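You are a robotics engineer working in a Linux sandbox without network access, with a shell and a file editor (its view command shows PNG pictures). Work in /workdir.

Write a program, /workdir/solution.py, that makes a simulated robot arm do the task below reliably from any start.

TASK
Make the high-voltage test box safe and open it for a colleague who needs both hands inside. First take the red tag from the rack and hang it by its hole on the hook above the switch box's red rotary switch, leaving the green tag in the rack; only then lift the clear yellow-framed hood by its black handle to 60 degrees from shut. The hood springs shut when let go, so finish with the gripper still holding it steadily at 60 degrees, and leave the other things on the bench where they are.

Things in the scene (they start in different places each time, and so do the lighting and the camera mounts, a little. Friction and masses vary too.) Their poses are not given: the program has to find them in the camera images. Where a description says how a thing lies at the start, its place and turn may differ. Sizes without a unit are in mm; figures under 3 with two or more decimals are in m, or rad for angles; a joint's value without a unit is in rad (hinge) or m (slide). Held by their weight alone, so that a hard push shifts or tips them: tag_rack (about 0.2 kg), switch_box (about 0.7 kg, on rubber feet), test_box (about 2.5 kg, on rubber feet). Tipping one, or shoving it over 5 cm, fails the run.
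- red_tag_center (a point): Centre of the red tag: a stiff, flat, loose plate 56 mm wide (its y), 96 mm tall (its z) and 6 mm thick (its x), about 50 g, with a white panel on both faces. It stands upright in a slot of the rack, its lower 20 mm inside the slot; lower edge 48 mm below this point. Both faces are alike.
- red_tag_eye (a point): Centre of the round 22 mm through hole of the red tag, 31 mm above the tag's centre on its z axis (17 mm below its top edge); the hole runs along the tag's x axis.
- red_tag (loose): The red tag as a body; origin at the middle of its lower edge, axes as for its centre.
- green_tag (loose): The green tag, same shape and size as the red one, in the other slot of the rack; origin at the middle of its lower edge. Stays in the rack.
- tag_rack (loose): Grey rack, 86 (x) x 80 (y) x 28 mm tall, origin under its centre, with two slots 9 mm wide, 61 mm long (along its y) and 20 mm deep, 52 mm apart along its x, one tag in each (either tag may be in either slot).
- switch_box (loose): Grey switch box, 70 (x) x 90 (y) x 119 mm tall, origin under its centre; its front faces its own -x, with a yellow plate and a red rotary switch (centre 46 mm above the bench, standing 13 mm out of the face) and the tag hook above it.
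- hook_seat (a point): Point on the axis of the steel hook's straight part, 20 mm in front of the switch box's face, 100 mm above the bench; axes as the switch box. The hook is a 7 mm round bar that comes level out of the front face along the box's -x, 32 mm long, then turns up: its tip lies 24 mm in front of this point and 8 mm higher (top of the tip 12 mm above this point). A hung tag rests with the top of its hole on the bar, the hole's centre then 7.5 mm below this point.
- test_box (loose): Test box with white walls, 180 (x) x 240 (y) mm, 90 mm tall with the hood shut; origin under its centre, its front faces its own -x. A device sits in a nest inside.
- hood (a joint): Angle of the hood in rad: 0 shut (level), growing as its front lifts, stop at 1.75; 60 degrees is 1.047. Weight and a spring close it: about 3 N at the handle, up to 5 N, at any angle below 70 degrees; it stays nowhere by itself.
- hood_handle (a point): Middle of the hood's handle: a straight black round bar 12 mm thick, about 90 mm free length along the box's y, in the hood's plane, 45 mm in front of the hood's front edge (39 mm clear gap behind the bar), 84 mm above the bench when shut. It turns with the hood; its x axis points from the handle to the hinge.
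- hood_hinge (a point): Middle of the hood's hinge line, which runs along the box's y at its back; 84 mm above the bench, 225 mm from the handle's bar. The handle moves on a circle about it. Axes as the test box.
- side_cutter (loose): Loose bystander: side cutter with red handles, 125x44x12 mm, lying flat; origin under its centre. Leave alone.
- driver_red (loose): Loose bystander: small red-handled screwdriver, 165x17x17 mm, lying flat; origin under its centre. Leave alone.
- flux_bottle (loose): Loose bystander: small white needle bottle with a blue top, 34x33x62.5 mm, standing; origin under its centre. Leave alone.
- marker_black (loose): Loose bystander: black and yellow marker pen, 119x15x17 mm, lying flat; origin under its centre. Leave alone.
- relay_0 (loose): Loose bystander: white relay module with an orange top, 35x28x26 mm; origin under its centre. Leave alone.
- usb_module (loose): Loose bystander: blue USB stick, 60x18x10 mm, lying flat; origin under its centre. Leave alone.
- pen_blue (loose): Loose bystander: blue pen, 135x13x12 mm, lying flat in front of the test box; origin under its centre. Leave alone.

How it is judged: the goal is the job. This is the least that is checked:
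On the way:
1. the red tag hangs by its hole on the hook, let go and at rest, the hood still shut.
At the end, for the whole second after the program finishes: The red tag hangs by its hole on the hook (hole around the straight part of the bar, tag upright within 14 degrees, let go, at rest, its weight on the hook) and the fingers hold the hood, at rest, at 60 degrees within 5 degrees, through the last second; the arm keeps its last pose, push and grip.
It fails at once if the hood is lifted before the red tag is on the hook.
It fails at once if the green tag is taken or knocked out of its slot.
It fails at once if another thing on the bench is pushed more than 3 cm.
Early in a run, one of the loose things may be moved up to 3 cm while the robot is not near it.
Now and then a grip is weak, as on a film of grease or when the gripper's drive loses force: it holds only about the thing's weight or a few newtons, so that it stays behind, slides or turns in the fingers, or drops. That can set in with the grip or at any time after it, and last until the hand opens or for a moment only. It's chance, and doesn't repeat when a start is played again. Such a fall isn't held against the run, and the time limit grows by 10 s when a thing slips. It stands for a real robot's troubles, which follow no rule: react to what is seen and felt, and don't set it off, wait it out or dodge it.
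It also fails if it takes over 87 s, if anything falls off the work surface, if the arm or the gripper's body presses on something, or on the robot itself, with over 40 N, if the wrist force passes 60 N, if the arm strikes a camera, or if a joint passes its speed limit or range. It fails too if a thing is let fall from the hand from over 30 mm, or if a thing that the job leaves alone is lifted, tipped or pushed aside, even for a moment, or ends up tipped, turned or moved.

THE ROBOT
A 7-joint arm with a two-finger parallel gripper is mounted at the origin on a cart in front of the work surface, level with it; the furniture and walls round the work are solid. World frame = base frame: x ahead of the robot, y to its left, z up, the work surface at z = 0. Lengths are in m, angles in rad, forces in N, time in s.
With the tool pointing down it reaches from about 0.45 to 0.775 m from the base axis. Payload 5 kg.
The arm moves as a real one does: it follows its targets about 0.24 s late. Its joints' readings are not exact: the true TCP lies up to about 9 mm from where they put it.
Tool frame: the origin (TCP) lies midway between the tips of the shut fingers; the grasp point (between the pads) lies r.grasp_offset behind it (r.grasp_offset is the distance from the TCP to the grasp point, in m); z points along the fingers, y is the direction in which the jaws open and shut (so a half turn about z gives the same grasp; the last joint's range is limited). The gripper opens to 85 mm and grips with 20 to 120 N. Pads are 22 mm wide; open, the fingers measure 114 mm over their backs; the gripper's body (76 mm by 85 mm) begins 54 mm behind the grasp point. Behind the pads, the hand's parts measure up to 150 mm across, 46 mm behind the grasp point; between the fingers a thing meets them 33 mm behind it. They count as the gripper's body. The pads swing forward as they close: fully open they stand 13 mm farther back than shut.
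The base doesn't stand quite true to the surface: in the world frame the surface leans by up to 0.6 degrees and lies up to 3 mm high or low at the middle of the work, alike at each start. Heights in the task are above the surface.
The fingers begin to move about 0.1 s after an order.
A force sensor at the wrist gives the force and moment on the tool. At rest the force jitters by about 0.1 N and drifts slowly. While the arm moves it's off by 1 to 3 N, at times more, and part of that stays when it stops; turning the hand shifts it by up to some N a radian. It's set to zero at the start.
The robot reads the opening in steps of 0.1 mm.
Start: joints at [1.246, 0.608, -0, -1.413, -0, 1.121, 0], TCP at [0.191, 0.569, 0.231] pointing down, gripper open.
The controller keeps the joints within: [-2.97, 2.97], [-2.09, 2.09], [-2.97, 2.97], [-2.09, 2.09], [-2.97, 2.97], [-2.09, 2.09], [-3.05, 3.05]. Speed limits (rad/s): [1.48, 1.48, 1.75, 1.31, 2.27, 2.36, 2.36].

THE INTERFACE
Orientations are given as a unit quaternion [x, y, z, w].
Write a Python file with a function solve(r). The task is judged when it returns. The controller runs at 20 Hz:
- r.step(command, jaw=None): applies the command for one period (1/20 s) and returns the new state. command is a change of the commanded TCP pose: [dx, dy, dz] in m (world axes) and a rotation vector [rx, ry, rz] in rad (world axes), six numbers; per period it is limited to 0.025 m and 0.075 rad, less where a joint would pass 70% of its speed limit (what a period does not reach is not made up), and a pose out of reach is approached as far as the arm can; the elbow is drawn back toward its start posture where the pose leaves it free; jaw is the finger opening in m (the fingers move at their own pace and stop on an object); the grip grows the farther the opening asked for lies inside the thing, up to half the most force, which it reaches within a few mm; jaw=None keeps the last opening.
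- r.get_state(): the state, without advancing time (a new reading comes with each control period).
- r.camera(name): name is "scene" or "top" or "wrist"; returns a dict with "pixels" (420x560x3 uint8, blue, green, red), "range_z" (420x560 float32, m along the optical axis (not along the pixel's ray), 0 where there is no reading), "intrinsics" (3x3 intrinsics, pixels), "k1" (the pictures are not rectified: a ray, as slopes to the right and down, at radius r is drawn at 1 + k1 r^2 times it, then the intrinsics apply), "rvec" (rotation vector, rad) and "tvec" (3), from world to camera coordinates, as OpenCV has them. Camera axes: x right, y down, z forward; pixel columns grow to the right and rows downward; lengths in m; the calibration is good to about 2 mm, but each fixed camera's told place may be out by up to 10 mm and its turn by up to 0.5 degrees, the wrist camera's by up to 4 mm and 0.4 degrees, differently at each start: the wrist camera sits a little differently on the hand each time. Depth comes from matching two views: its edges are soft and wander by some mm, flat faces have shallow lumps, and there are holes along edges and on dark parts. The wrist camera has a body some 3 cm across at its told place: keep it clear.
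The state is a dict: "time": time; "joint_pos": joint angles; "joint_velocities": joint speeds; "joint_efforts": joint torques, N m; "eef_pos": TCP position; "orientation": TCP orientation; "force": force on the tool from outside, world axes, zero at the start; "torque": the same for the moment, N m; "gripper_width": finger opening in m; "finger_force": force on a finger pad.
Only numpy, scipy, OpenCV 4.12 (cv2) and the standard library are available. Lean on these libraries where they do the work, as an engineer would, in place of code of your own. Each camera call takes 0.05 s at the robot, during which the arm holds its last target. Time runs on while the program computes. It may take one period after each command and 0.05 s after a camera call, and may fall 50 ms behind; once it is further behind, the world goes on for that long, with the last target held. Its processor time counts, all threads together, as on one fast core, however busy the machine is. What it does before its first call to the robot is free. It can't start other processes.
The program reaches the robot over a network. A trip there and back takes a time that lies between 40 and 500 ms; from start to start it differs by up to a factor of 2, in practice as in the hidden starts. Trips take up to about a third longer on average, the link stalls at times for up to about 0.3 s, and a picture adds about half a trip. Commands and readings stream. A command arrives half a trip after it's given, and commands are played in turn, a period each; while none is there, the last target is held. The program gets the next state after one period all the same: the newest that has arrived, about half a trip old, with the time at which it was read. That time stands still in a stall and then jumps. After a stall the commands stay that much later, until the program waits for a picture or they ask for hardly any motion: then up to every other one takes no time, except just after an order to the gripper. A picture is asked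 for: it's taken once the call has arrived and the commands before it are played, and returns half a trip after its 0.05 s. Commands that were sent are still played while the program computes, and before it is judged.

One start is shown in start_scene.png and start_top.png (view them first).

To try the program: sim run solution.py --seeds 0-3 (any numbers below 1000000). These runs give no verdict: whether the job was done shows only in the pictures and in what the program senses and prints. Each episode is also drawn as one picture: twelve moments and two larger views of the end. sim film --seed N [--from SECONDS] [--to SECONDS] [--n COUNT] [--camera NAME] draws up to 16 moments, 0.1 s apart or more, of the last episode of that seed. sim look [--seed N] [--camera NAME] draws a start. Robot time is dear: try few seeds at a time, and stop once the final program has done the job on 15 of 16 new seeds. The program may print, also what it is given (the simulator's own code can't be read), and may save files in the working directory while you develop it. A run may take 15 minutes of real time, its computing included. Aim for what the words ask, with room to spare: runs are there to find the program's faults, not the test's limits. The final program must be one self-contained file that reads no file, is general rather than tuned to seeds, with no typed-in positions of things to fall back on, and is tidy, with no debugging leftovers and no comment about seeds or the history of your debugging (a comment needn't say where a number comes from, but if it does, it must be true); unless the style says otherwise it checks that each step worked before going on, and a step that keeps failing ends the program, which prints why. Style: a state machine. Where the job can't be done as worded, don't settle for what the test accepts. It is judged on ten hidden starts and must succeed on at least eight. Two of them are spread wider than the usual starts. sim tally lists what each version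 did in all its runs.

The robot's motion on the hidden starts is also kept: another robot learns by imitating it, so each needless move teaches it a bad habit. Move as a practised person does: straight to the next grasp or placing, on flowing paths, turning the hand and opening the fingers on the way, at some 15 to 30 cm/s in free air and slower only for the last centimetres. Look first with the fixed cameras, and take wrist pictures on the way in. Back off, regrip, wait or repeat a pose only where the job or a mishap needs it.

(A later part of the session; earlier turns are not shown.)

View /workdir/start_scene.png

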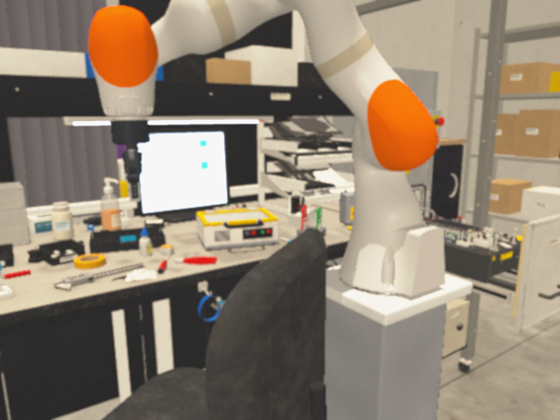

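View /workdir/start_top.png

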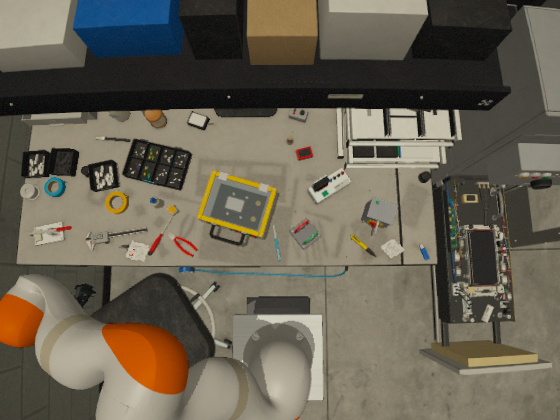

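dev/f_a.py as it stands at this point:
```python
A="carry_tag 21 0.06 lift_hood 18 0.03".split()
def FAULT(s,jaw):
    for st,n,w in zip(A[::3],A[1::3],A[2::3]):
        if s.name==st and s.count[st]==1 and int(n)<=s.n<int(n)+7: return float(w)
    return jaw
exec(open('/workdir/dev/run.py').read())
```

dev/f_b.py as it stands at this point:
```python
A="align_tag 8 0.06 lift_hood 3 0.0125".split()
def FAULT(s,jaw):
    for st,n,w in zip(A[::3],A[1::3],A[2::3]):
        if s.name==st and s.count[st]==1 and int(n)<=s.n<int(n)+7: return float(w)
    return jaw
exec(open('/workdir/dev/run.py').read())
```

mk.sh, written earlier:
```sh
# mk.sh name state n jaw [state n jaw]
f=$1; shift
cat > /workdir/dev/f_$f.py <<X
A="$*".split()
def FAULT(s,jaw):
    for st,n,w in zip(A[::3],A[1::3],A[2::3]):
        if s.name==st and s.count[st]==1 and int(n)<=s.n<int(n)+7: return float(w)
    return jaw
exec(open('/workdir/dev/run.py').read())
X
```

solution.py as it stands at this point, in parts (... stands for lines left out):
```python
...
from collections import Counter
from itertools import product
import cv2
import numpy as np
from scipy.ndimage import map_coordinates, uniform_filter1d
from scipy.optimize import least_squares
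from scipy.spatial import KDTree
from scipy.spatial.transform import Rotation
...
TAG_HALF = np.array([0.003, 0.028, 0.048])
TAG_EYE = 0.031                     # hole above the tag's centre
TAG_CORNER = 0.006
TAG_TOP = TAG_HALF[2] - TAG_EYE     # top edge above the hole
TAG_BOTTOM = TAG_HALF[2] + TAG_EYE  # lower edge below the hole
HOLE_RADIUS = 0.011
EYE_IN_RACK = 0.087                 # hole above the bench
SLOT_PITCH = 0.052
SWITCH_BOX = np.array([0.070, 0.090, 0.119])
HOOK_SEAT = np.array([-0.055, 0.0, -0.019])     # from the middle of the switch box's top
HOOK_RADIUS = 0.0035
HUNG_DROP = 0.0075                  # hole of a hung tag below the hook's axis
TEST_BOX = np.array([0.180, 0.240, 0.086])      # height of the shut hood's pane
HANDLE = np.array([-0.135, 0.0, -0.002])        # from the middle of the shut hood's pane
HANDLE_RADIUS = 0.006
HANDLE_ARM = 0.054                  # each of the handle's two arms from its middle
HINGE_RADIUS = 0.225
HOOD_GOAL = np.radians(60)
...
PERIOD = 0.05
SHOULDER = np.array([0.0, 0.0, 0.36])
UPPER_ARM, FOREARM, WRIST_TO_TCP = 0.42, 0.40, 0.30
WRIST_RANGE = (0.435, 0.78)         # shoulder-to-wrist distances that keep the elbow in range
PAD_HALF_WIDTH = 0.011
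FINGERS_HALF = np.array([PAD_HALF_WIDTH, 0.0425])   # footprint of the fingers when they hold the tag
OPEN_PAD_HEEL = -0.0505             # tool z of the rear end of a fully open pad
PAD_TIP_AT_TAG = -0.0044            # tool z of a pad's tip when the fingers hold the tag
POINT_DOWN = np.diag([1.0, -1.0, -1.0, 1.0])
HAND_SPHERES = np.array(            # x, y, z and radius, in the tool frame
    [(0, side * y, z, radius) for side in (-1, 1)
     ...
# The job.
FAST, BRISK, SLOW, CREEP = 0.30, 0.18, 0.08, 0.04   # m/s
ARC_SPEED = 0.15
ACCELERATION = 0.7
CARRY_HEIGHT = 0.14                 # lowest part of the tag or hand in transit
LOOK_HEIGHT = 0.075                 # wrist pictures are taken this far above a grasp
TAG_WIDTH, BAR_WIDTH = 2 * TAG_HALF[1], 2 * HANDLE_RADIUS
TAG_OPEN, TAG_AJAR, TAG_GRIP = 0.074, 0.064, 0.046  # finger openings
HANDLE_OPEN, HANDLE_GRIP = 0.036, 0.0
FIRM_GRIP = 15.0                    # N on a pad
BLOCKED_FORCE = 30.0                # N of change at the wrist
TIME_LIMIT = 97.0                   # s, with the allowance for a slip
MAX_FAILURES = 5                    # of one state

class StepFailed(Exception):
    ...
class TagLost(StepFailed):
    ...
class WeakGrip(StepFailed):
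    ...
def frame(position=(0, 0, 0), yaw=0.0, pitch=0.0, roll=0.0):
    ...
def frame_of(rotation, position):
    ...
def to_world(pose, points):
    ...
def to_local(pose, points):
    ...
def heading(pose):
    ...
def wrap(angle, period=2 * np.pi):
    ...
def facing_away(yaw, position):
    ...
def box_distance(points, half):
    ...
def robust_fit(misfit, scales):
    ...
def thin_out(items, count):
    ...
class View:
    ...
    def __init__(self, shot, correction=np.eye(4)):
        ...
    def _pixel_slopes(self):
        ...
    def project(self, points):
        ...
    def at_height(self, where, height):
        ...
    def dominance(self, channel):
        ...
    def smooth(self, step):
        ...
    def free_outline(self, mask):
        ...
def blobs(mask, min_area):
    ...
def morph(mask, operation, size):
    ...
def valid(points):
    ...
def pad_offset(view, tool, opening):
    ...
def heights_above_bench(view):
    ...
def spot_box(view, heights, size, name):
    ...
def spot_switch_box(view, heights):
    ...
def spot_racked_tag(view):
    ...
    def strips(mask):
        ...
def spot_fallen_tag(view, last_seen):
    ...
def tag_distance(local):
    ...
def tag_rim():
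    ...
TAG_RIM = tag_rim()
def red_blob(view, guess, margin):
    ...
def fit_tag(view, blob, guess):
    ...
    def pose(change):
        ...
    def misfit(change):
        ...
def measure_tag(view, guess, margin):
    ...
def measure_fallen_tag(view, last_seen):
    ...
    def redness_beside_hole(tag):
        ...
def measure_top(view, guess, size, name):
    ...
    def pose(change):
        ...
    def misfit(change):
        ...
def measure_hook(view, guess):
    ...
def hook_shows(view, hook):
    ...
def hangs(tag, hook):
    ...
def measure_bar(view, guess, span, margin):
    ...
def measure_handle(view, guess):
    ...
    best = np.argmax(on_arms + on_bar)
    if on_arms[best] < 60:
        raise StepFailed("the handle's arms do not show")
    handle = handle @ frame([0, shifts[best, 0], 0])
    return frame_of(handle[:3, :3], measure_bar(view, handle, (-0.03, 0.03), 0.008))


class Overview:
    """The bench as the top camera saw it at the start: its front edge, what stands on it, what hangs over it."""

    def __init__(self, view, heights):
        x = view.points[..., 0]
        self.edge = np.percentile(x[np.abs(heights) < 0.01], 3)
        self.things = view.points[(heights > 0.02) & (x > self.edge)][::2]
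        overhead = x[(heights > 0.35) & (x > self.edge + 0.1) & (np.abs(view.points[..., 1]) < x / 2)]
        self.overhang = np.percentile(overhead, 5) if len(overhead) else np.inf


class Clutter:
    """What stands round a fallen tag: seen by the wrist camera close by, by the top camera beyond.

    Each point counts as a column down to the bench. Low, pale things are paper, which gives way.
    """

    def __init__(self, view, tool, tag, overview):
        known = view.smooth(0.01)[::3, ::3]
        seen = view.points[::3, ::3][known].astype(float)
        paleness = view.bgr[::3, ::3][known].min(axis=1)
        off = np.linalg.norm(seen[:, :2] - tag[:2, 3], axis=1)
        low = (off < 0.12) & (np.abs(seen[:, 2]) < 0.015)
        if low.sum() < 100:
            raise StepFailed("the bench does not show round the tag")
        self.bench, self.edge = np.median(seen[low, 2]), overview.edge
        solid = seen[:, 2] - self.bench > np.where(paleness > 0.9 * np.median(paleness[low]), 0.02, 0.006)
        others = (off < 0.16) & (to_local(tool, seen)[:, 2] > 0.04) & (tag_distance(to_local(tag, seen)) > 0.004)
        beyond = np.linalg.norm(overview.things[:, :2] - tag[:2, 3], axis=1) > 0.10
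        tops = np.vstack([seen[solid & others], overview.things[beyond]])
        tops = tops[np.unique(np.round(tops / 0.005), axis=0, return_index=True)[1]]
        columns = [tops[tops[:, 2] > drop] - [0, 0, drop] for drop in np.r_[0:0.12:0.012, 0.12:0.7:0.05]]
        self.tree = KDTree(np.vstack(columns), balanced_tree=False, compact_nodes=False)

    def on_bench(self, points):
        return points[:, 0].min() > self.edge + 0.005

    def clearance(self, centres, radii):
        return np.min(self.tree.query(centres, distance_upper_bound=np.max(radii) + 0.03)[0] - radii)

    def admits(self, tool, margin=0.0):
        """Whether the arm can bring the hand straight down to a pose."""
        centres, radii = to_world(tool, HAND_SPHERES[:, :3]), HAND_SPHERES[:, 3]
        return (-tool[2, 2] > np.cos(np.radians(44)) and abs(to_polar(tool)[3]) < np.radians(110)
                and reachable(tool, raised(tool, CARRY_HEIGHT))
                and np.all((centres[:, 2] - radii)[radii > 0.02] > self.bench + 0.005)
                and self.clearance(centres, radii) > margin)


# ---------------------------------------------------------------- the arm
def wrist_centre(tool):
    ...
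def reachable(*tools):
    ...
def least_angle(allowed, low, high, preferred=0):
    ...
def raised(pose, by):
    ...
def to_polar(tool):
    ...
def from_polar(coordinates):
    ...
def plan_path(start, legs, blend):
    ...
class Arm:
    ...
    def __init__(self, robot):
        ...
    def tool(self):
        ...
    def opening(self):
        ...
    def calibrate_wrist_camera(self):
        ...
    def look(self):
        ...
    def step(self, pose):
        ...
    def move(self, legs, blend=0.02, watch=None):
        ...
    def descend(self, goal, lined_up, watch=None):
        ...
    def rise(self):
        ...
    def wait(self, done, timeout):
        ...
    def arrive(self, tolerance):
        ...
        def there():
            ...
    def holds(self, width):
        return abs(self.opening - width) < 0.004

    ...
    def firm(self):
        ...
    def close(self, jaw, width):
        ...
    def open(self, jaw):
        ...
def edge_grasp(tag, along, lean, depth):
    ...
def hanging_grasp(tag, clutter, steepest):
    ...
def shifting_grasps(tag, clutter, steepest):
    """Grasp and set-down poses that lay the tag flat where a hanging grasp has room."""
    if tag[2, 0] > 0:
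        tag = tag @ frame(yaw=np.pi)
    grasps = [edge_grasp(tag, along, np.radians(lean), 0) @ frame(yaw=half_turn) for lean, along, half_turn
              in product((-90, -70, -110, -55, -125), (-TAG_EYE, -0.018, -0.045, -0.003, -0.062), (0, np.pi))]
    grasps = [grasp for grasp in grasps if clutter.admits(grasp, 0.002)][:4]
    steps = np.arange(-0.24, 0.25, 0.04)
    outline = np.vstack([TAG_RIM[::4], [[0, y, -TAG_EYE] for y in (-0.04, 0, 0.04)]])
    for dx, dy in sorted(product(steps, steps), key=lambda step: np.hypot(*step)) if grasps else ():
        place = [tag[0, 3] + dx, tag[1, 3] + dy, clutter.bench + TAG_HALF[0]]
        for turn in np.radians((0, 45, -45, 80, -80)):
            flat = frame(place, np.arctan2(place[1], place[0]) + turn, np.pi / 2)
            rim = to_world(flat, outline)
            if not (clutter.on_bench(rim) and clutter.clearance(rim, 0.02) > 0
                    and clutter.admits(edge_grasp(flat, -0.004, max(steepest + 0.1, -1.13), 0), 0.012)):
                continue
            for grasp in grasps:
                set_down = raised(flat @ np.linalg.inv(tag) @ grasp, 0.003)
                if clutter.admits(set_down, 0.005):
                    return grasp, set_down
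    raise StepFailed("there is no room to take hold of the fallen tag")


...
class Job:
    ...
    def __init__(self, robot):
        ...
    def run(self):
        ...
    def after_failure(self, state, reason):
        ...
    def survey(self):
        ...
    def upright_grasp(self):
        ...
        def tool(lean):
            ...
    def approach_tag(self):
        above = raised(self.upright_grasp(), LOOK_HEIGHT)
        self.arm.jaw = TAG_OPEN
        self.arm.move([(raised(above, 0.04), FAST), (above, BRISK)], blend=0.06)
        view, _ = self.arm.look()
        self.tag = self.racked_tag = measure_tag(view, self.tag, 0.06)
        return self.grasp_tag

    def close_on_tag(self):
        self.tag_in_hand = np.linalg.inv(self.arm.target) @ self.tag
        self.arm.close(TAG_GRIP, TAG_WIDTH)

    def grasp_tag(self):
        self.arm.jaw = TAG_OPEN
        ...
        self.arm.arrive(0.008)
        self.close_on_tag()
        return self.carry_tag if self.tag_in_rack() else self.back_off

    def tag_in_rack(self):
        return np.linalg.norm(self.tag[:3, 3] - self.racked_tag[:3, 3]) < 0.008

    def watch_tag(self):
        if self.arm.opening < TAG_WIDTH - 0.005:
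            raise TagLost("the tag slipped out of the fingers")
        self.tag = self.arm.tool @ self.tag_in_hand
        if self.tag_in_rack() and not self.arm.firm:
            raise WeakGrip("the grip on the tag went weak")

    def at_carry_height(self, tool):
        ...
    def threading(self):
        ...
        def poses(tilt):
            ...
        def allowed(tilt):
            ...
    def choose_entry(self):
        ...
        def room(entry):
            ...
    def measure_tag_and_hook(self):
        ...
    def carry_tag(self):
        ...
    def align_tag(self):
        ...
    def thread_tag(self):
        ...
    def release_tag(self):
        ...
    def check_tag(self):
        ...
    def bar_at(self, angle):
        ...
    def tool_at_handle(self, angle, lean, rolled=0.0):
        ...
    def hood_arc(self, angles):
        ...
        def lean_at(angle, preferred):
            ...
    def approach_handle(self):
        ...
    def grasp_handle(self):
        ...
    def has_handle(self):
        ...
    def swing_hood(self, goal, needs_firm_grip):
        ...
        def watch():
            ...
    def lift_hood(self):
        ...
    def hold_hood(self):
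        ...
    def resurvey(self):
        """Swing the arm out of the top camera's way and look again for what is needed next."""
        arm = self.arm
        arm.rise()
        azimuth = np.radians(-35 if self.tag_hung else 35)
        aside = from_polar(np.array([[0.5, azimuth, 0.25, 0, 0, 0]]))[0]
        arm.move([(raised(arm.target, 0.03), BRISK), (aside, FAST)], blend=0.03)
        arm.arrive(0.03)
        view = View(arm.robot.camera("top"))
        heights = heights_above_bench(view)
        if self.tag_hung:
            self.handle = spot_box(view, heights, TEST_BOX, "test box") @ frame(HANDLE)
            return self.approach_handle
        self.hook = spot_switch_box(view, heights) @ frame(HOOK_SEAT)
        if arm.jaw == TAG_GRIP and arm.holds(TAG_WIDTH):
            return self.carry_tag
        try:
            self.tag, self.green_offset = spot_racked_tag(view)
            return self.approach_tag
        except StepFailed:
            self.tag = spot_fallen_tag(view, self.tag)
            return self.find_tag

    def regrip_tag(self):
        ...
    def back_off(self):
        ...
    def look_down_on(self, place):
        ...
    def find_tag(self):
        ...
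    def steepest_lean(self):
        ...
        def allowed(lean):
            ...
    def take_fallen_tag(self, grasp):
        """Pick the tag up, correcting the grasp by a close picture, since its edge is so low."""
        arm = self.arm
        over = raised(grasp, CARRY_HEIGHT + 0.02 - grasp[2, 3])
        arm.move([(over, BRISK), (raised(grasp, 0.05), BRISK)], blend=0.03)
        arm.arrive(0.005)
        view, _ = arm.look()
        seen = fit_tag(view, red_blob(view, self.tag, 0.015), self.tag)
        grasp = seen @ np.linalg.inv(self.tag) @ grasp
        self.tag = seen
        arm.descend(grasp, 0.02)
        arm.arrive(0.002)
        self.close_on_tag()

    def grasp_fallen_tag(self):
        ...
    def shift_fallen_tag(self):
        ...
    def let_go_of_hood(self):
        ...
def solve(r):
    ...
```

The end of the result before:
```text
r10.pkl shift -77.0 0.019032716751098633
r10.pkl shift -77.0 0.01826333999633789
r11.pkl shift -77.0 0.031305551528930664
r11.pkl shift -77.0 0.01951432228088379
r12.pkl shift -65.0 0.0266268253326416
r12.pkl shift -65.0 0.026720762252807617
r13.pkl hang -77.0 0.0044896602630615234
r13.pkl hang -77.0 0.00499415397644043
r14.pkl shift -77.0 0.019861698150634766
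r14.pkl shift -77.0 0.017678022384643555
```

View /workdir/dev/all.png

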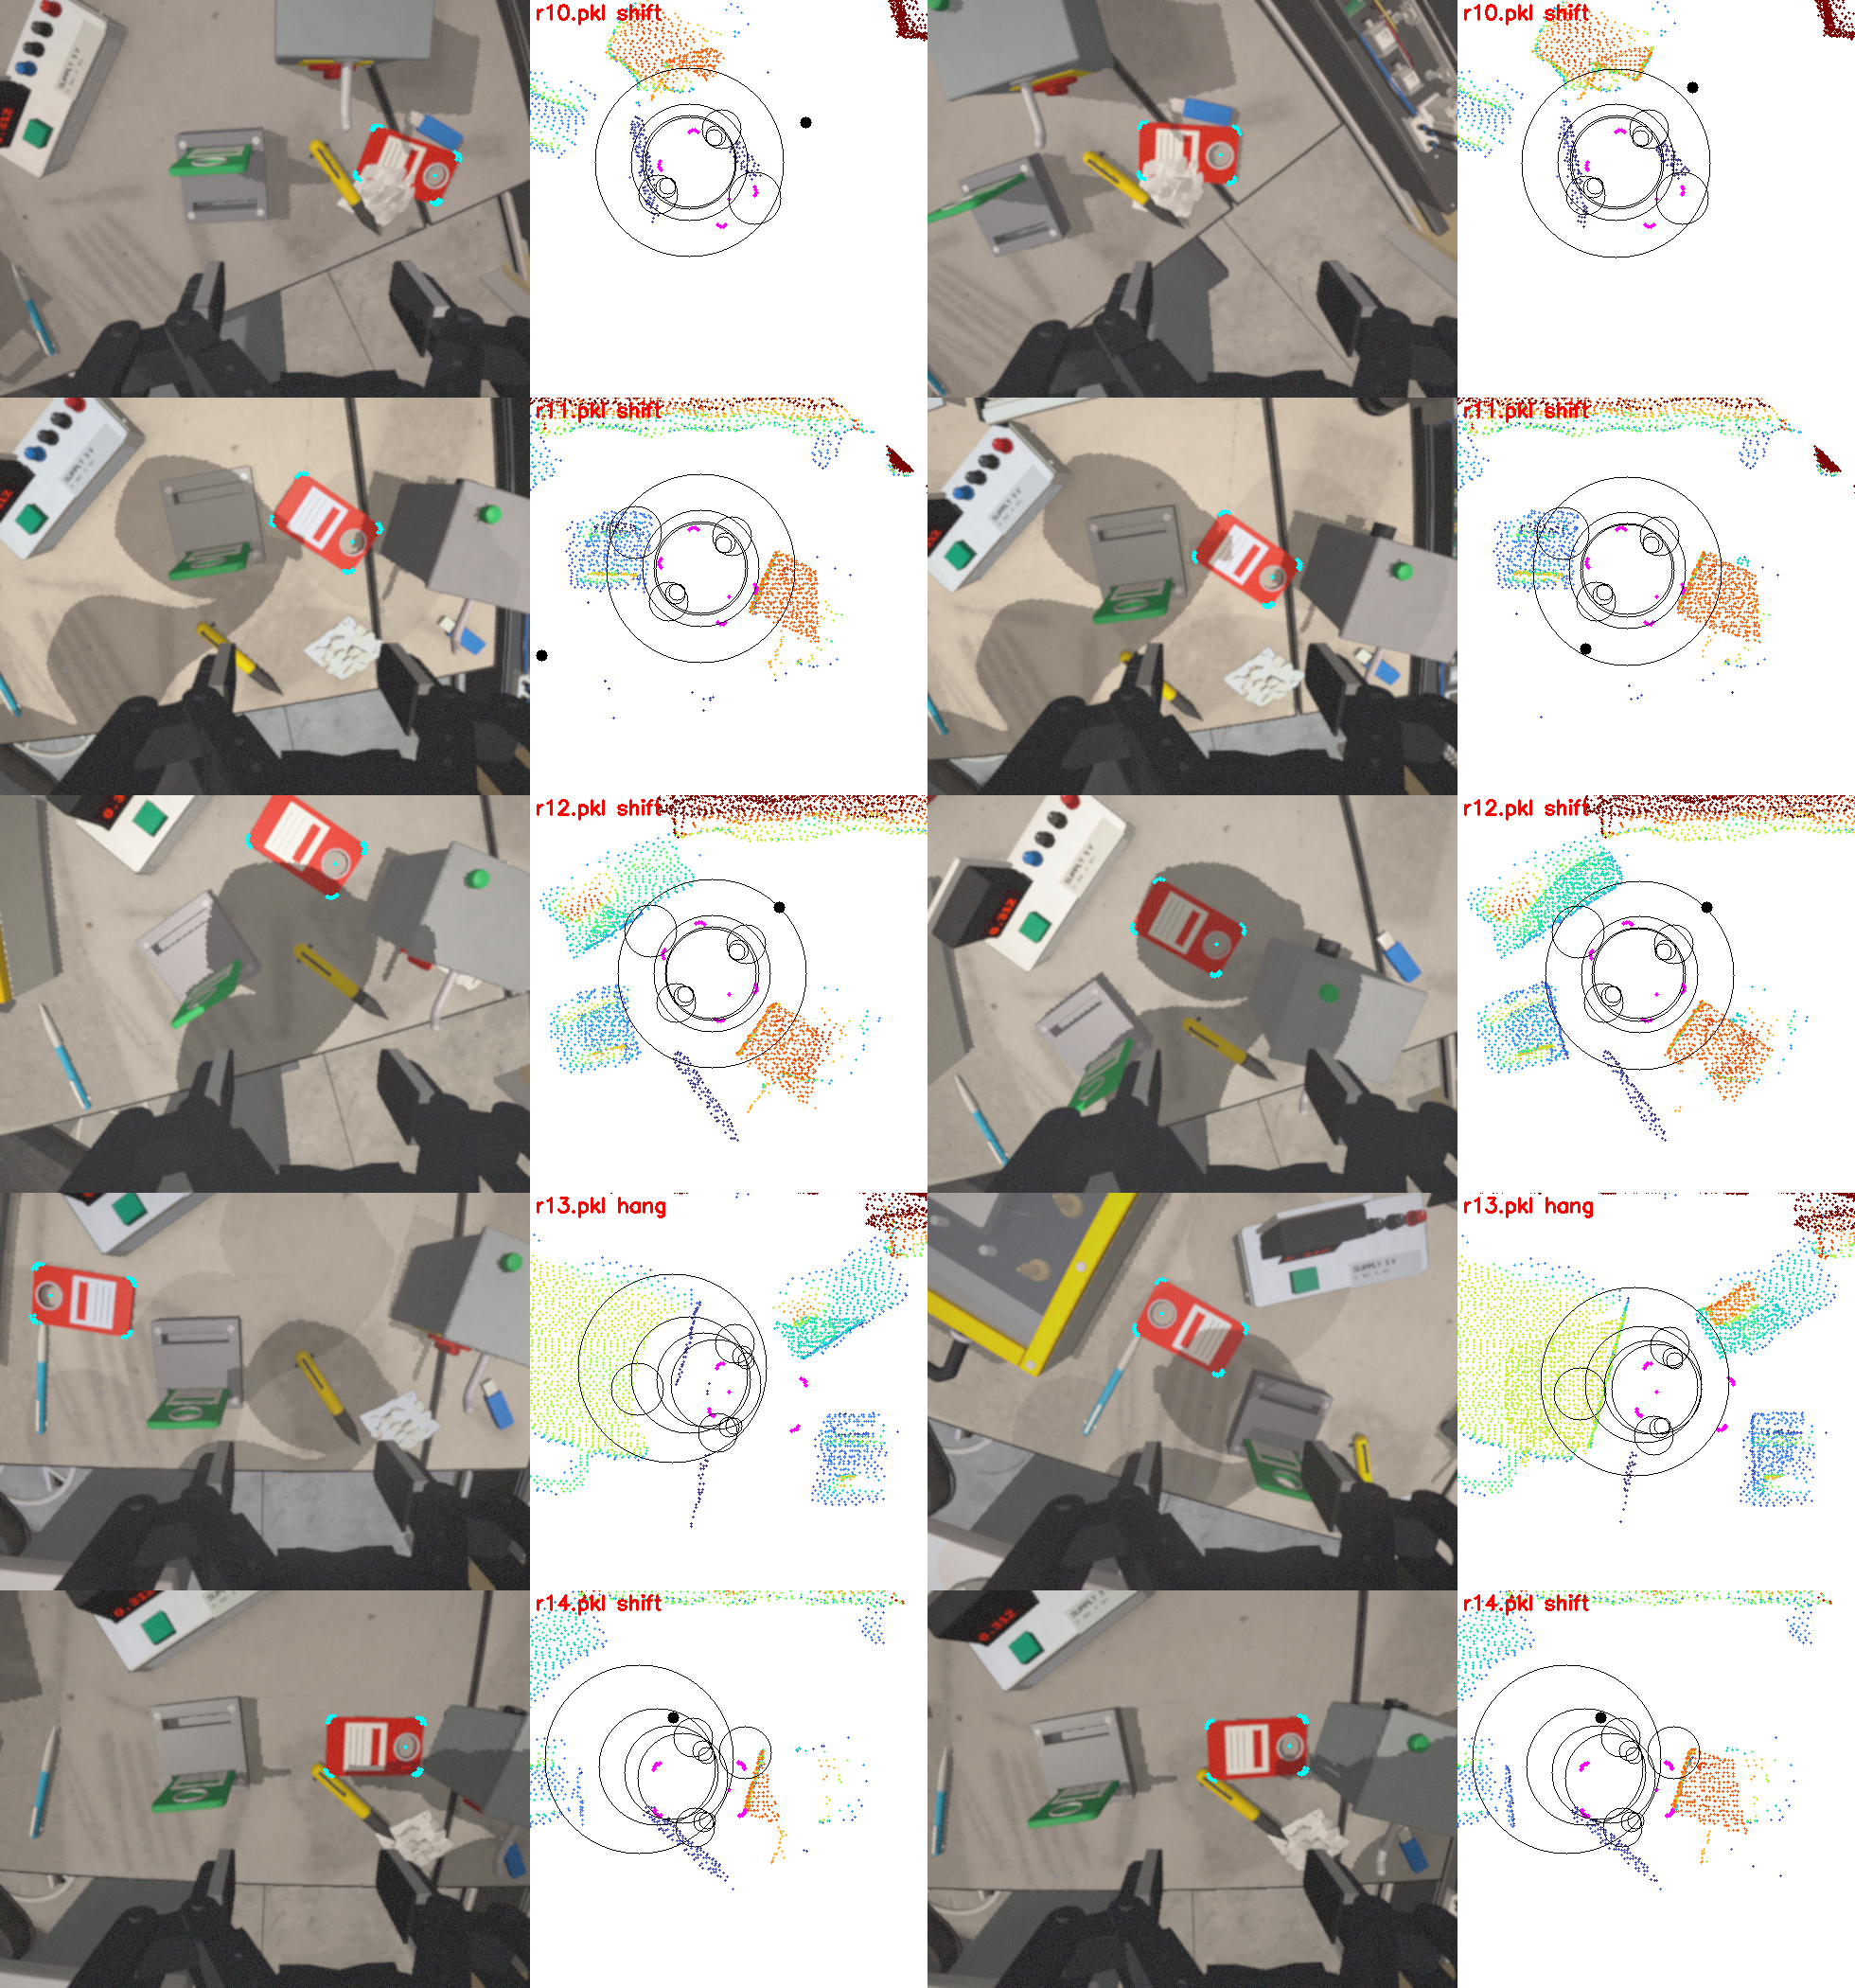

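```bash
cd /workdir; python3 - <<'E'
exec(open('dev/ed.py').read())
between("class Overview","    def clearance(",'''class Overview:
    """What the top camera saw at the start: things on the bench, and how far the shelf hangs over it."""

    def __init__(self, view, heights):
        x, y, _ = np.moveaxis(view.points, -1, 0)
        edge = np.percentile(x[np.abs(heights) < 0.01], 3)
        self.things = view.points[(heights > 0.02) & (x > edge)][::2]
        overhead = x[(heights > 0.35) & (x > edge + 0.1) & (np.abs(y) < x / 2)]
        self.overhang = np.percentile(overhead, 5) if len(overhead) else np.inf


class Clutter:
    """What stands round a fallen tag: as the wrist camera sees it, and the top camera where it does not.

    Each point counts as a column down to the bench. Low, pale things are paper, which gives way.
    """

    def __init__(self, view, tool, tag, overview):
        known = view.smooth(0.01)[::3, ::3]
        seen = view.points[::3, ::3][known].astype(float)
        paleness = view.bgr[::3, ::3][known].min(axis=1)
        low = (np.linalg.norm(seen[:, :2] - tag[:2, 3], axis=1) < 0.12) & (np.abs(seen[:, 2]) < 0.015)
        if low.sum() < 100:
            raise StepFailed("the bench does not show round the tag")
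        self.bench = np.median(seen[low, 2])
        height = seen[:, 2] - self.bench
        on_tag = tag_distance(to_local(tag, seen)) < 0.004
        self.bare = KDTree(seen[(np.abs(height) < 0.004) | on_tag, :2])

        solid = height > np.where(paleness > 0.9 * np.median(paleness[low]), 0.02, 0.006)
        in_front = to_local(tool, seen)[:, 2] > 0.04
        u, v = view.project(overview.things).T
        shown = map_coordinates(np.nan_to_num(view.depth), [v, u], order=0)
        unseen = shown < to_local(view.pose, overview.things)[:, 2] - 0.04
        far = np.linalg.norm(overview.things[:, :2] - tag[:2, 3], axis=1)
        tops = np.vstack([seen[solid & in_front & ~on_tag], overview.things[(far > 0.15) | (unseen & (far > 0.07))]])
        tops = tops[np.unique(np.round(tops / 0.005), axis=0, return_index=True)[1]]
        columns = [tops[tops[:, 2] > drop] - [0, 0, drop] for drop in np.r_[0:0.12:0.012, 0.12:0.7:0.05]]
        self.tree = KDTree(np.vstack(columns), balanced_tree=False, compact_nodes=False)

    def on_bare_bench(self, points):
        return self.bare.query(points[:, :2])[0].max() < 0.007

''')
rep("clutter.on_bench(rim) and clutter.clearance(rim, 0.02) > 0","clutter.on_bare_bench(rim) and clutter.clearance(rim, 0.015) > 0")
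rep("    outline = np.vstack([TAG_RIM[::4], [[0, y, -TAG_EYE] for y in (-0.04, 0, 0.04)]])\n","    outline = [[0, y, z] for y in np.linspace(-0.035, 0.035, 5) for z in np.linspace(-TAG_BOTTOM, TAG_TOP, 6)]\n")
rep("np.arange(-0.24, 0.25, 0.04)","np.arange(-0.24, 0.25, 0.03)")
rep("(0, 45, -45, 80, -80)","(0, 30, -30, 60, -60, 90, -90)")
save()
E
cd dev; python3 t5.py r10.pkl r11.pkl r12.pkl r13.pkl r14.pkl; cd ..;  sim run dev/f_a.py --seeds 2-5 | grep -v -E "drawn|survey|approach_|printed"
```

```text
r10.pkl none -77.0 0.12853717803955078
r10.pkl none -77.0 0.16252422332763672
r11.pkl shift -77.0 0.10249733924865723
r11.pkl shift -77.0 0.11219406127929688
r12.pkl none -65.0 0.1894831657409668
r12.pkl shift -65.0 0.10425090789794922
r13.pkl hang -77.0 0.004075527191162109
r13.pkl hang -77.0 0.004759788513183594
r14.pkl shift -77.0 0.02704143524169922
r14.pkl shift -77.0 0.03057265281677246
seed 2: ran (71.88 s, 1.26 s of it while the program computed)
  peaks (forces smoothed over 0.04 s; joint_speed as a share of its limit): {'wrist_N': 28.69, 'joint_speed': 0.4}
      6.0 grasp_tag dF[ 1.3  2.3 25.4] w55.0 ff59 q4 -1.69
      7.7 carry_tag dF[ 4.   2.5 18.7] w48.0 ff0 q4 -1.69
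    7.7 s, carry_tag failed: the tag slipped out of the fingers
      9.6 find_tag dF[2.9 2.7 2.1] w64.0 ff0 q4 -1.64 tag[ 393.8 -307.6    1.4   -6.1   89.6  151.4]
     16.0 shift_fallen_tag dF[ 4.6  3.8 34.2] w53.5 ff63 q4 -1.90
     19.0 find_tag dF[1.6 2.  2.1] w64.0 ff0 q4 -1.90 tag[ 363.9 -309.5    1.1  -37.5   89.2   92.3]
     24.0 grasp_fallen_tag dF[ 4.4  3.4 20.8] w52.4 ff42 q4 -1.91
     24.1 carry_tag dF[0. 0. 0.] w50.1 ff59 q4 -1.77
    24.1 s, carry_tag failed: the tag slipped out of the fingers
     27.3 find_tag dF[ 4.9  4.  21.4] w64.0 ff0 q4 -1.86 tag[ 362.2 -309.2    0.8  -70.5   89.5   59.5]
     31.6 grasp_fallen_tag dF[ 3.2  1.5 19.3] w50.6 ff59 q4 -1.91
    31.6 s, grasp_fallen_tag failed: the fingers stopped at 51 mm, not 56 mm
     35.3 find_tag dF[ 5.1  3.3 20.4] w64.0 ff0 q4 -1.85 tag[ 362.2 -309.2    1.   -43.4   89.7   86.7]
     39.7 grasp_fallen_tag dF[ 3.2  2.9 21.5] w52.5 ff43 q4 -1.92
     39.7 carry_tag dF[0. 0. 0.] w50.4 ff59 q4 -1.77
    39.7 s, carry_tag failed: the tag slipped out of the fingers
     42.8 find_tag dF[ 4.9  4.2 21. ] w64.0 ff0 q4 -1.85 tag[ 361.8 -308.9    0.7  -48.4   89.5   81.9]
     47.1 grasp_fallen_tag dF[ 4.1  2.3 25.7] w51.5 ff56 q4 -1.92
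    47.1 s, grasp_fallen_tag failed: the fingers stopped at 51 mm, not 56 mm
     50.2 find_tag dF[ 5.5  4.2 21.5] w64.0 ff0 q4 -1.86 tag[ 361.7 -308.8    0.7 -104.2   89.9   26.2]
     54.3 grasp_fallen_tag dF[ 4.6  2.6 25.8] w51.5 ff56 q4 -1.92
    54.3 s, grasp_fallen_tag failed: the fingers stopped at 51 mm, not 56 mm
     57.4 find_tag dF[ 5.6  3.6 22.2] w64.0 ff0 q4 -1.86 tag[ 361.5 -308.4    0.7  -47.5   89.4   83.2]
     61.5 grasp_fallen_tag dF[ 4.2  2.8 25.8] w51.5 ff56 q4 -1.92
    61.5 s, grasp_fallen_tag failed: the fingers stopped at 51 mm, not 56 mm
     64.5 find_tag dF[ 5.6  4.8 21.5] w64.0 ff0 q4 -1.86 tag[ 361.3 -308.     0.7  -50.3   89.4   80.6]
     68.6 grasp_fallen_tag dF[ 4.1  2.6 25.9] w51.5 ff56 q4 -1.92
    68.6 s, grasp_fallen_tag failed: the fingers stopped at 51 mm, not 56 mm
    Giving up: grasp_fallen_tag failed 5 times
    end w 0.055854 ff 1 [-3.   1.6  0. ] 0.0
    saved 18
seed 3: ran (57.79 s, 1.43 s of it while the program computed)
  peaks (forces smoothed over 0.04 s; joint_speed as a share of its limit): {'wrist_N': 21.81, 'joint_speed': 0.49}
      5.8 grasp_tag dF[ 2.   2.4 20.3] w55.0 ff59 q4 -1.78
      7.5 carry_tag dF[ 3.7  2.4 20.7] w47.2 ff0 q4 -1.78
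    7.5 s, carry_tag failed: the tag slipped out of the fingers
      9.3 find_tag dF[2.6 2.5 2.6] w64.0 ff0 q4 -1.80 tag[ 518.8 -327.     0.4   26.2   89.4  107.6]
      9.3 shift_fallen_tag 
    9.3 s, shift_fallen_tag failed: there is no room to take hold of the fallen tag
     11.1 find_tag dF[1.7 1.6 1.2] w64.0 ff0 q4 -1.81 tag[ 518.4 -326.9    0.4    1.6   88.9   82.8]
     18.9 shift_fallen_tag dF[ 4.8  2.2 23.7] w53.6 ff63 q4 -1.57
     21.8 find_tag dF[2.  1.9 1.9] w64.0 ff0 q4 -0.92 tag[ 518.4 -538.    -0.2  -30.4   89.5  105.8]
     25.9 grasp_fallen_tag dF[ 2.9  2.3 11.4] w51.1 ff61 q4 -0.94
    25.9 s, grasp_fallen_tag failed: the fingers stopped at 51 mm, not 56 mm
     29.0 find_tag dF[ 3.7  2.2 13.6] w64.0 ff0 q4 -0.83 tag[ 518.5 -538.5   -0.1  -35.7   89.4  100.3]
     33.1 grasp_fallen_tag dF[ 2.6  1.8 11.5] w50.9 ff61 q4 -0.94
    33.1 s, grasp_fallen_tag failed: the fingers stopped at 51 mm, not 56 mm
     36.2 find_tag dF[ 4.6  2.4 13.7] w64.0 ff0 q4 -0.83 tag[ 518.9 -538.8   -0.4  -28.3   89.6  107.7]
     40.3 grasp_fallen_tag dF[ 3.1  2.  11.3] w51.3 ff61 q4 -0.94
    40.3 s, grasp_fallen_tag failed: the fingers stopped at 51 mm, not 56 mm
     43.5 find_tag dF[ 4.1  2.4 13. ] w64.0 ff0 q4 -0.80 tag[ 519.2 -539.2   -0.4  -39.5   89.4   96.3]
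     47.6 grasp_fallen_tag dF[ 3.   2.  17.5] w51.7 ff62 q4 -0.94
    47.6 s, grasp_fallen_tag failed: the fingers stopped at 52 mm, not 56 mm
     50.6 find_tag dF[ 3.4  2.3 13.5] w64.0 ff0 q4 -0.83 tag[ 519.5 -539.6   -0.5  -16.3   89.2  119.4]
     54.7 grasp_fallen_tag dF[ 3.   2.5 17.8] w51.7 ff62 q4 -0.94
    54.7 s, grasp_fallen_tag failed: the fingers stopped at 52 mm, not 56 mm
    Giving up: grasp_fallen_tag failed 5 times
    end w 0.050718 ff 60 [-4.9 -1.3 12.1] 0.0
    saved 16
seed 4: ran (38.98 s, 0.42 s of it while the program computed)
  peaks (forces smoothed over 0.04 s; joint_speed as a share of its limit): {'wrist_N': 31.08, 'joint_speed': 0.46}
      6.3 grasp_tag dF[ 1.7  2.4 13.2] w54.9 ff61 q4 -1.79
      8.0 carry_tag dF[ 4.3  2.7 17.2] w48.0 ff0 q4 -1.76
    8.0 s, carry_tag failed: the tag slipped out of the fingers
      9.9 find_tag dF[1.6 3.1 1.8] w64.0 ff0 q4 -1.65 tag[445.7 -77.8   1.4 -30.4  89.1 -94.5]
     14.2 grasp_fallen_tag dF[ 4.5  4.2 42.8] w53.1 ff56 q4 -1.93
     16.7 carry_tag dF[ 5.5  5.2 33.1] w51.5 ff63 q4 -1.93
     17.8 align_tag dF[1.9 1.5 1.5] w51.5 ff63 q4 -1.85
     19.5 thread_tag dF[0.9 0.8 0.6] w51.5 ff63 q4 -1.87 rel[-13.3  -0.4   2.8   0.1  51.9   0.3] hook[ 456.3 -439.9   97.8  -15.5]
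     20.4 release_tag dF[1.  0.5 0.6] w64.0 ff0 q4 -1.81
     20.7 check_tag  rel[  1.4  -1.2  -7.8 -17.4   0.7  -0.4] hook[ 457.2 -439.9   97.9  -15.9]
     25.2 grasp_handle dF[1.6 1.4 2. ] w10.2 ff58 q4 -1.98
     26.3 lift_hood dF[5.  4.8 8.6] w15.9 ff2 q4 -1.99
    26.3 s, lift_hood failed: the grip on the handle went weak
     27.1 hold_hood dF[11.5  2.1  7.3] w9.0 ff60 q4 -1.97
    27.1 s, hold_hood failed: the handle has slipped too far along the pads
     30.3 let_go_of_hood dF[11.5  4.4  7.7] w36.0 ff0 q4 -1.99
     32.6 grasp_handle dF[1.5 1.4 2.2] w10.3 ff59 q4 -1.97
     34.6 lift_hood dF[12.9  6.7 11.7] w10.0 ff58 q4 -1.99
     35.6 hold_hood dF[6.7 2.8 6.7] w9.8 ff58 q4 -1.86
    Done: the red tag is on the hook, the hood held at 59.9 degrees.
    end w 0.009844 ff 58 [-2.1 -5.2 -9.3] 60.0
    saved 15
seed 5: ran (70.01 s, 1.44 s of it while the program computed)
  peaks (forces smoothed over 0.04 s; joint_speed as a share of its limit): {'wrist_N': 20.52, 'joint_speed': 0.43}
      6.3 grasp_tag dF[ 2.   1.3 21.2] w54.9 ff60 q4 -1.32
      7.9 carry_tag dF[ 3.6  2.5 14.7] w47.2 ff0 q4 -1.32
    7.9 s, carry_tag failed: the tag slipped out of the fingers
      9.5 find_tag dF[2.4 3.8 1.4] w64.0 ff0 q4 -1.40 tag[ 495.7 -456.3    0.4  -21.2   89.5  103. ]
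     17.5 shift_fallen_tag dF[ 5.1  3.3 21.1] w53.6 ff63 q4 -1.78
     20.5 find_tag dF[2.4 2.  1.4] w64.0 ff0 q4 -1.80 tag[ 466.  -217.3    0.7  -26.5   89.4   88.6]
     25.3 grasp_fallen_tag dF[ 5.8 11.5 23.3] w51.5 ff59 q4 -1.80
    25.3 s, grasp_fallen_tag failed: the fingers stopped at 51 mm, not 56 mm
     28.2 find_tag dF[ 7.3  8.2 20. ] w64.0 ff0 q4 -1.75 tag[ 465.3 -217.6    0.1  -13.8   89.2  101.5]
     32.1 grasp_fallen_tag dF[ 7.1  8.8 24.2] w51.6 ff60 q4 -1.80
    32.1 s, grasp_fallen_tag failed: the fingers stopped at 52 mm, not 56 mm
     35.2 find_tag dF[ 7.4  7.4 21.8] w64.0 ff0 q4 -1.74 tag[ 465.3 -217.6    0.3  -30.2   89.3   85.2]
     39.2 grasp_fallen_tag dF[ 6.2  8.7 20.6] w52.5 ff45 q4 -1.80
     39.3 carry_tag dF[0. 0. 0.] w50.6 ff59 q4 -1.66
    39.3 s, carry_tag failed: the tag slipped out of the fingers
     42.2 find_tag dF[ 6.9  7.8 21. ] w64.0 ff0 q4 -1.75 tag[ 465.2 -217.8    0.1  -20.3   89.    95. ]
     46.0 grasp_fallen_tag dF[ 5.8  8.2 20.3] w52.5 ff45 q4 -1.80
     46.1 carry_tag dF[0. 0. 0.] w50.5 ff59 q4 -1.67
    46.1 s, carry_tag failed: the tag slipped out of the fingers
     49.0 find_tag dF[ 7.4  7.1 21.9] w64.0 ff0 q4 -1.75 tag[ 465.1 -217.9    0.2  -24.6   89.    90.7]
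     52.8 grasp_fallen_tag dF[ 7.4  8.8 24.4] w51.6 ff60 q4 -1.80
    52.8 s, grasp_fallen_tag failed: the fingers stopped at 52 mm, not 56 mm
     56.1 find_tag dF[ 7.6  7.3 21. ] w64.0 ff0 q4 -1.74 tag[ 465.1 -217.7    0.2  -15.3   88.9  100.2]
     60.0 grasp_fallen_tag dF[ 6.4  7.5 20.1] w52.5 ff45 q4 -1.81
     60.1 carry_tag dF[0. 0. 0.] w50.5 ff59 q4 -1.67
    60.1 s, carry_tag failed: the tag slipped out of the fingers
     63.1 find_tag dF[ 8.2  7.  20.9] w64.0 ff0 q4 -1.75 tag[ 464.9 -217.8    0.2  -13.6   89.8  101.9]
     67.0 grasp_fallen_tag dF[ 5.9  8.2 20. ] w52.5 ff45 q4 -1.81
     67.0 carry_tag dF[0. 0. 0.] w50.5 ff59 q4 -1.67
    67.0 s, carry_tag failed: the tag slipped out of the fingers
    Giving up: carry_tag failed 5 times
    end w 0.048577999999999996 ff 62 [ 0.2 -8.  -2.9] 0.0
    saved 17
4 run
```

```bash
cd /workdir; python3 - <<'E'
exec(open('dev/ed.py').read())
rep("TAG_OPEN, TAG_AJAR, TAG_GRIP = 0.074, 0.064, 0.046  # finger openings","TAG_OPEN, TAG_AJAR = 0.074, 0.064   # finger openings\nTAG_GRIP, TAG_PINCH = 0.046, 0.052  # with the whole pads, and with only their tips")
rep("return abs(self.opening - width) < 0.004","""\"\"\"The fingers give a little under load, so they read less than the thing's width.\"\"\"
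        return -0.006 < self.opening - width < 0.004""")
rep("    def close_on_tag(self):","    def close_on_tag(self, jaw=TAG_GRIP):")
rep("self.arm.close(TAG_GRIP, TAG_WIDTH)","self.arm.close(jaw, TAG_WIDTH)")
rep("        arm.arrive(0.002)\n        self.close_on_tag()","        arm.arrive(0.002)\n        self.close_on_tag(TAG_PINCH)")
rep("""    def watch_tag(self):
        if self.arm.opening < TAG_WIDTH - 0.005:
""","""    def has_tag(self):
        pressed = self.arm.opening > TAG_WIDTH - 0.002 or self.arm.state["finger_force"] > 2
        return self.arm.jaw in (TAG_GRIP, TAG_PINCH) and pressed

    def watch_tag(self):
        if not self.has_tag():
""")
rep("if arm.jaw == TAG_GRIP and arm.holds(TAG_WIDTH):","if self.has_tag():")
save()
E
sh dev/mk.sh b align_tag 8 0.06 lift_hood 3 0.0125; sim run dev/f_a.py --seeds 2-3 | grep -v -E "drawn|survey|approach_|printed"; sim run dev/f_b.py --seeds 12-13 | grep -v -E "drawn| survey|approach_|printed"
```

```text
seed 2: ran (53.08 s, 0.46 s of it while the program computed)
  peaks (forces smoothed over 0.04 s; joint_speed as a share of its limit): {'wrist_N': 19.59, 'joint_speed': 0.55}
      6.1 grasp_tag dF[ 1.   2.3 12. ] w54.9 ff61 q4 -1.69
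      7.8 carry_tag dF[ 3.1  2.5 16.2] w48.0 ff0 q4 -1.69
    7.8 s, carry_tag failed: the tag slipped out of the fingers
      9.8 find_tag dF[2.3 1.7 2.9] w64.0 ff0 q4 -1.64 tag[ 470.1 -403.     2.4  -23.5   89.4   91.5]
     19.9 shift_fallen_tag dF[ 2.8  7.8 22.8] w52.6 ff39 q4 -1.78
     23.3 find_tag dF[2.5 2.  3.1] w64.0 ff0 q4 -1.52 tag[ 530.9 -315.3    2.4  -19.8   89.1  -79. ]
     27.3 grasp_fallen_tag dF[ 2.9  4.3 16.5] w53.1 ff39 q4 -1.47
     29.6 carry_tag dF[ 3.2  5.7 15. ] w52.6 ff36 q4 -1.66
     30.6 align_tag dF[1.1 1.5 1.4] w52.6 ff36 q4 -1.85
     32.9 thread_tag dF[0.7 0.8 0.9] w52.6 ff36 q4 -1.88 rel[-12.   -0.1   0.4  -0.6  39.    0.1] hook[ 426.6 -457.3   97.2  -15.8]
     33.8 release_tag dF[1.  0.6 1.2] w64.0 ff0 q4 -1.82
     34.1 check_tag  rel[ 2.2 -0.1 -7.8 12.8 -0.  -0. ] hook[ 426.6 -457.3   97.5  -15.9]
     38.9 grasp_handle dF[1.5 2.4 2. ] w10.3 ff58 q4 -1.91
     40.2 lift_hood dF[3.3 2.7 8.5] w14.9 ff1 q4 -1.91
    40.2 s, lift_hood failed: the grip on the handle went weak
     41.4 hold_hood dF[19.5  6.3  8.6] w9.1 ff60 q4 -1.90
    41.4 s, hold_hood failed: the handle has slipped too far along the pads
     44.6 let_go_of_hood dF[17.2  8.5  5.6] w36.0 ff0 q4 -1.91
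     47.2 grasp_handle dF[1.2 1.7 2. ] w10.2 ff58 q4 -1.89
     49.1 lift_hood dF[19.   8.4  8.5] w10.0 ff58 q4 -1.91
     49.9 hold_hood dF[4.2 0.8 3. ] w10.0 ff58 q4 -1.72
    Done: the red tag is on the hook, the hood held at 59.8 degrees.
    end w 0.009951 ff 58 [-6.6 -6.2  2.2] 60.0
    saved 20
seed 3: ran (48.72 s, 1.1 s of it while the program computed)
  peaks (forces smoothed over 0.04 s; joint_speed as a share of its limit): {'wrist_N': 21.73, 'joint_speed': 0.52}
      5.8 grasp_tag dF[ 2.2  2.4 20.4] w55.0 ff59 q4 -1.78
      7.4 carry_tag dF[ 3.7  2.9 20.9] w53.0 ff0 q4 -1.78
    7.4 s, carry_tag failed: the tag slipped out of the fingers
      9.4 find_tag dF[2.  3.4 1.4] w64.0 ff0 q4 -1.80 tag[ 509.6 -331.3    0.5   12.5   89.3  102.9]
      9.4 shift_fallen_tag 
    9.4 s, shift_fallen_tag failed: there is no room to take hold of the fallen tag
     11.3 find_tag dF[1.4 1.7 1.5] w64.0 ff0 q4 -1.80 tag[ 509.1 -331.2    0.3    0.8   89.4   91.1]
     18.3 shift_fallen_tag dF[ 6.1  2.4 20.9] w53.6 ff63 q4 -1.56
     20.9 find_tag dF[1.3 1.9 1.8] w64.0 ff0 q4 -1.23 tag[ 569.1 -391.9    0.6    9.3   89.2  104.1]
     24.5 grasp_fallen_tag dF[ 2.5  1.9 12.8] w53.1 ff41 q4 -1.17
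     27.3 carry_tag dF[ 4.3  2.2 12.6] w52.8 ff39 q4 -1.79
     28.4 align_tag dF[1.2 0.6 1. ] w52.8 ff39 q4 -2.00
     30.1 thread_tag dF[0.8 0.4 1.3] w52.8 ff39 q4 -2.01 rel[-13.3  -1.    2.5   0.8  51.9   0.1] hook[ 397.3 -348.3   97.3  -35.5]
     31.1 release_tag dF[0.8 0.5 0.9] w64.0 ff0 q4 -1.94
     31.4 check_tag  rel[-1.2  0.8 -7.9  0.8 -0.4 -2.1] hook[ 398.  -348.9   97.2  -35.6]
     35.4 grasp_handle dF[1.4 1.1 1.7] w10.2 ff58 q4 -1.84
     36.5 lift_hood dF[3.5 4.2 8.5] w14.9 ff1 q4 -1.85
    36.5 s, lift_hood failed: the grip on the handle went weak
     37.3 hold_hood dF[12.5  3.3  8.2] w9.1 ff60 q4 -1.84
    37.3 s, hold_hood failed: the handle has slipped too far along the pads
     40.5 let_go_of_hood dF[11.   6.1  7.4] w36.0 ff0 q4 -1.85
     42.8 grasp_handle dF[1.3 1.2 1. ] w10.2 ff58 q4 -1.83
     44.7 lift_hood dF[14.4  6.1  8.8] w10.0 ff58 q4 -1.85
     45.5 hold_hood dF[ 9.9  2.3 14.9] w9.8 ff58 q4 -1.68
    Done: the red tag is on the hook, the hood held at 59.8 degrees.
    end w 0.009844 ff 58 [  0.1  -4.  -13.7] 60.0
    saved 19
2 run
seed 12: ran (36.33 s, 0.35 s of it while the program computed)
  peaks (forces smoothed over 0.04 s; joint_speed as a share of its limit): {'wrist_N': 22.59, 'joint_speed': 0.51}
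      5.8 grasp_tag dF[ 2.2  1.2 20.7] w55.0 ff59 q4 -1.95
      7.6 carry_tag dF[ 4.3  2.1 22.1] w54.8 ff63 q4 -1.95
      8.9 align_tag dF[1.  1.4 0.8] w51.8 ff0 q4 -1.50
    8.9 s, align_tag failed: the tag slipped out of the fingers
     10.9 find_tag dF[1.7 2.3 2.1] w64.0 ff0 q4 -1.47 tag[ 486.5 -509.5    0.3   62.8   89.8  159.1]
     15.0 grasp_fallen_tag dF[ 3.   1.5 12.4] w53.0 ff48 q4 -1.47
     17.6 carry_tag dF[ 3.7  2.2 15.5] w52.9 ff46 q4 -1.69
     18.6 align_tag dF[1.8 0.7 2.1] w52.9 ff46 q4 -1.88
     20.3 thread_tag dF[0.6 0.9 0.5] w52.9 ff46 q4 -1.89 rel[-12.9  -0.4   1.8   0.   45.9  -0.3] hook[ 532.2 -376.5   98.7  -30. ]
     21.2 release_tag dF[1.2 1.  0.7] w64.0 ff0 q4 -1.80
     21.4 check_tag  rel[ 2.9 -0.8 -7.9 -0.1 -1.9  1.3] hook[ 533.3 -377.5   98.6  -30. ]
     25.8 grasp_handle dF[11.4  1.5  3. ] w10.2 ff58 q4 -1.91
     26.1 lift_hood dF[1.4 0.9 5.8] w11.6 ff7 q4 -1.91
    26.1 s, lift_hood failed: the grip on the handle went weak
     26.8 hold_hood dF[9.6 1.3 2.3] w9.4 ff58 q4 -1.93
    26.8 s, hold_hood failed: the handle has slipped too far along the pads
     28.1 let_go_of_hood dF[7.8 1.3 4.3] w36.0 ff0 q4 -1.93
     30.4 grasp_handle dF[11.9  1.   4.2] w10.2 ff58 q4 -1.91
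     32.3 lift_hood dF[16.6  8.2  8.3] w10.0 ff59 q4 -1.94
     33.3 hold_hood dF[4.7 2.8 6.2] w10.0 ff58 q4 -1.77
    Done: the red tag is on the hook, the hood held at 59.8 degrees.
    end w 0.009951 ff 58 [-5.2 -6.9 -2.7] 60.0
    saved 21
seed 13: stopped at 16.61 s: the force at the wrist passed 60 N (16.61 s, 0.43 s of it while the program computed)
  peaks (forces smoothed over 0.04 s; joint_speed as a share of its limit): {'wrist_N': 60.02, 'joint_speed': 0.51}
      6.1 grasp_tag dF[ 1.6  2.5 17.5] w55.0 ff60 q4 -1.80
      7.7 carry_tag dF[ 3.3  4.4 20.2] w54.9 ff63 q4 -1.80
      9.0 align_tag dF[1.7 1.1 1.7] w59.5 ff0 q4 -1.52
      9.2 thread_tag  rel[-34.6   0.1  48.    0.   -0.   -0. ] hook[ 536.  -322.3   98.8  -37.8]
    9.2 s, thread_tag failed: the tag slipped out of the fingers
     11.3 find_tag dF[1.1 0.9 2.1] w64.0 ff0 q4 -1.55 tag[ 498.2 -409.     9.8  175.9   70.9  -89.5]
     11.3 shift_fallen_tag 
    11.3 s, shift_fallen_tag failed: there is no room to take hold of the fallen tag
     12.8 find_tag dF[1.6 1.4 0.9] w64.0 ff0 q4 -1.55 tag[ 497.8 -409.4    8.7  177.6   71.1  -88.1]
     16.5 grasp_fallen_tag dF[ 4.   4.8 55.6] w64.0 ff29 q4 -1.36
2 run
```

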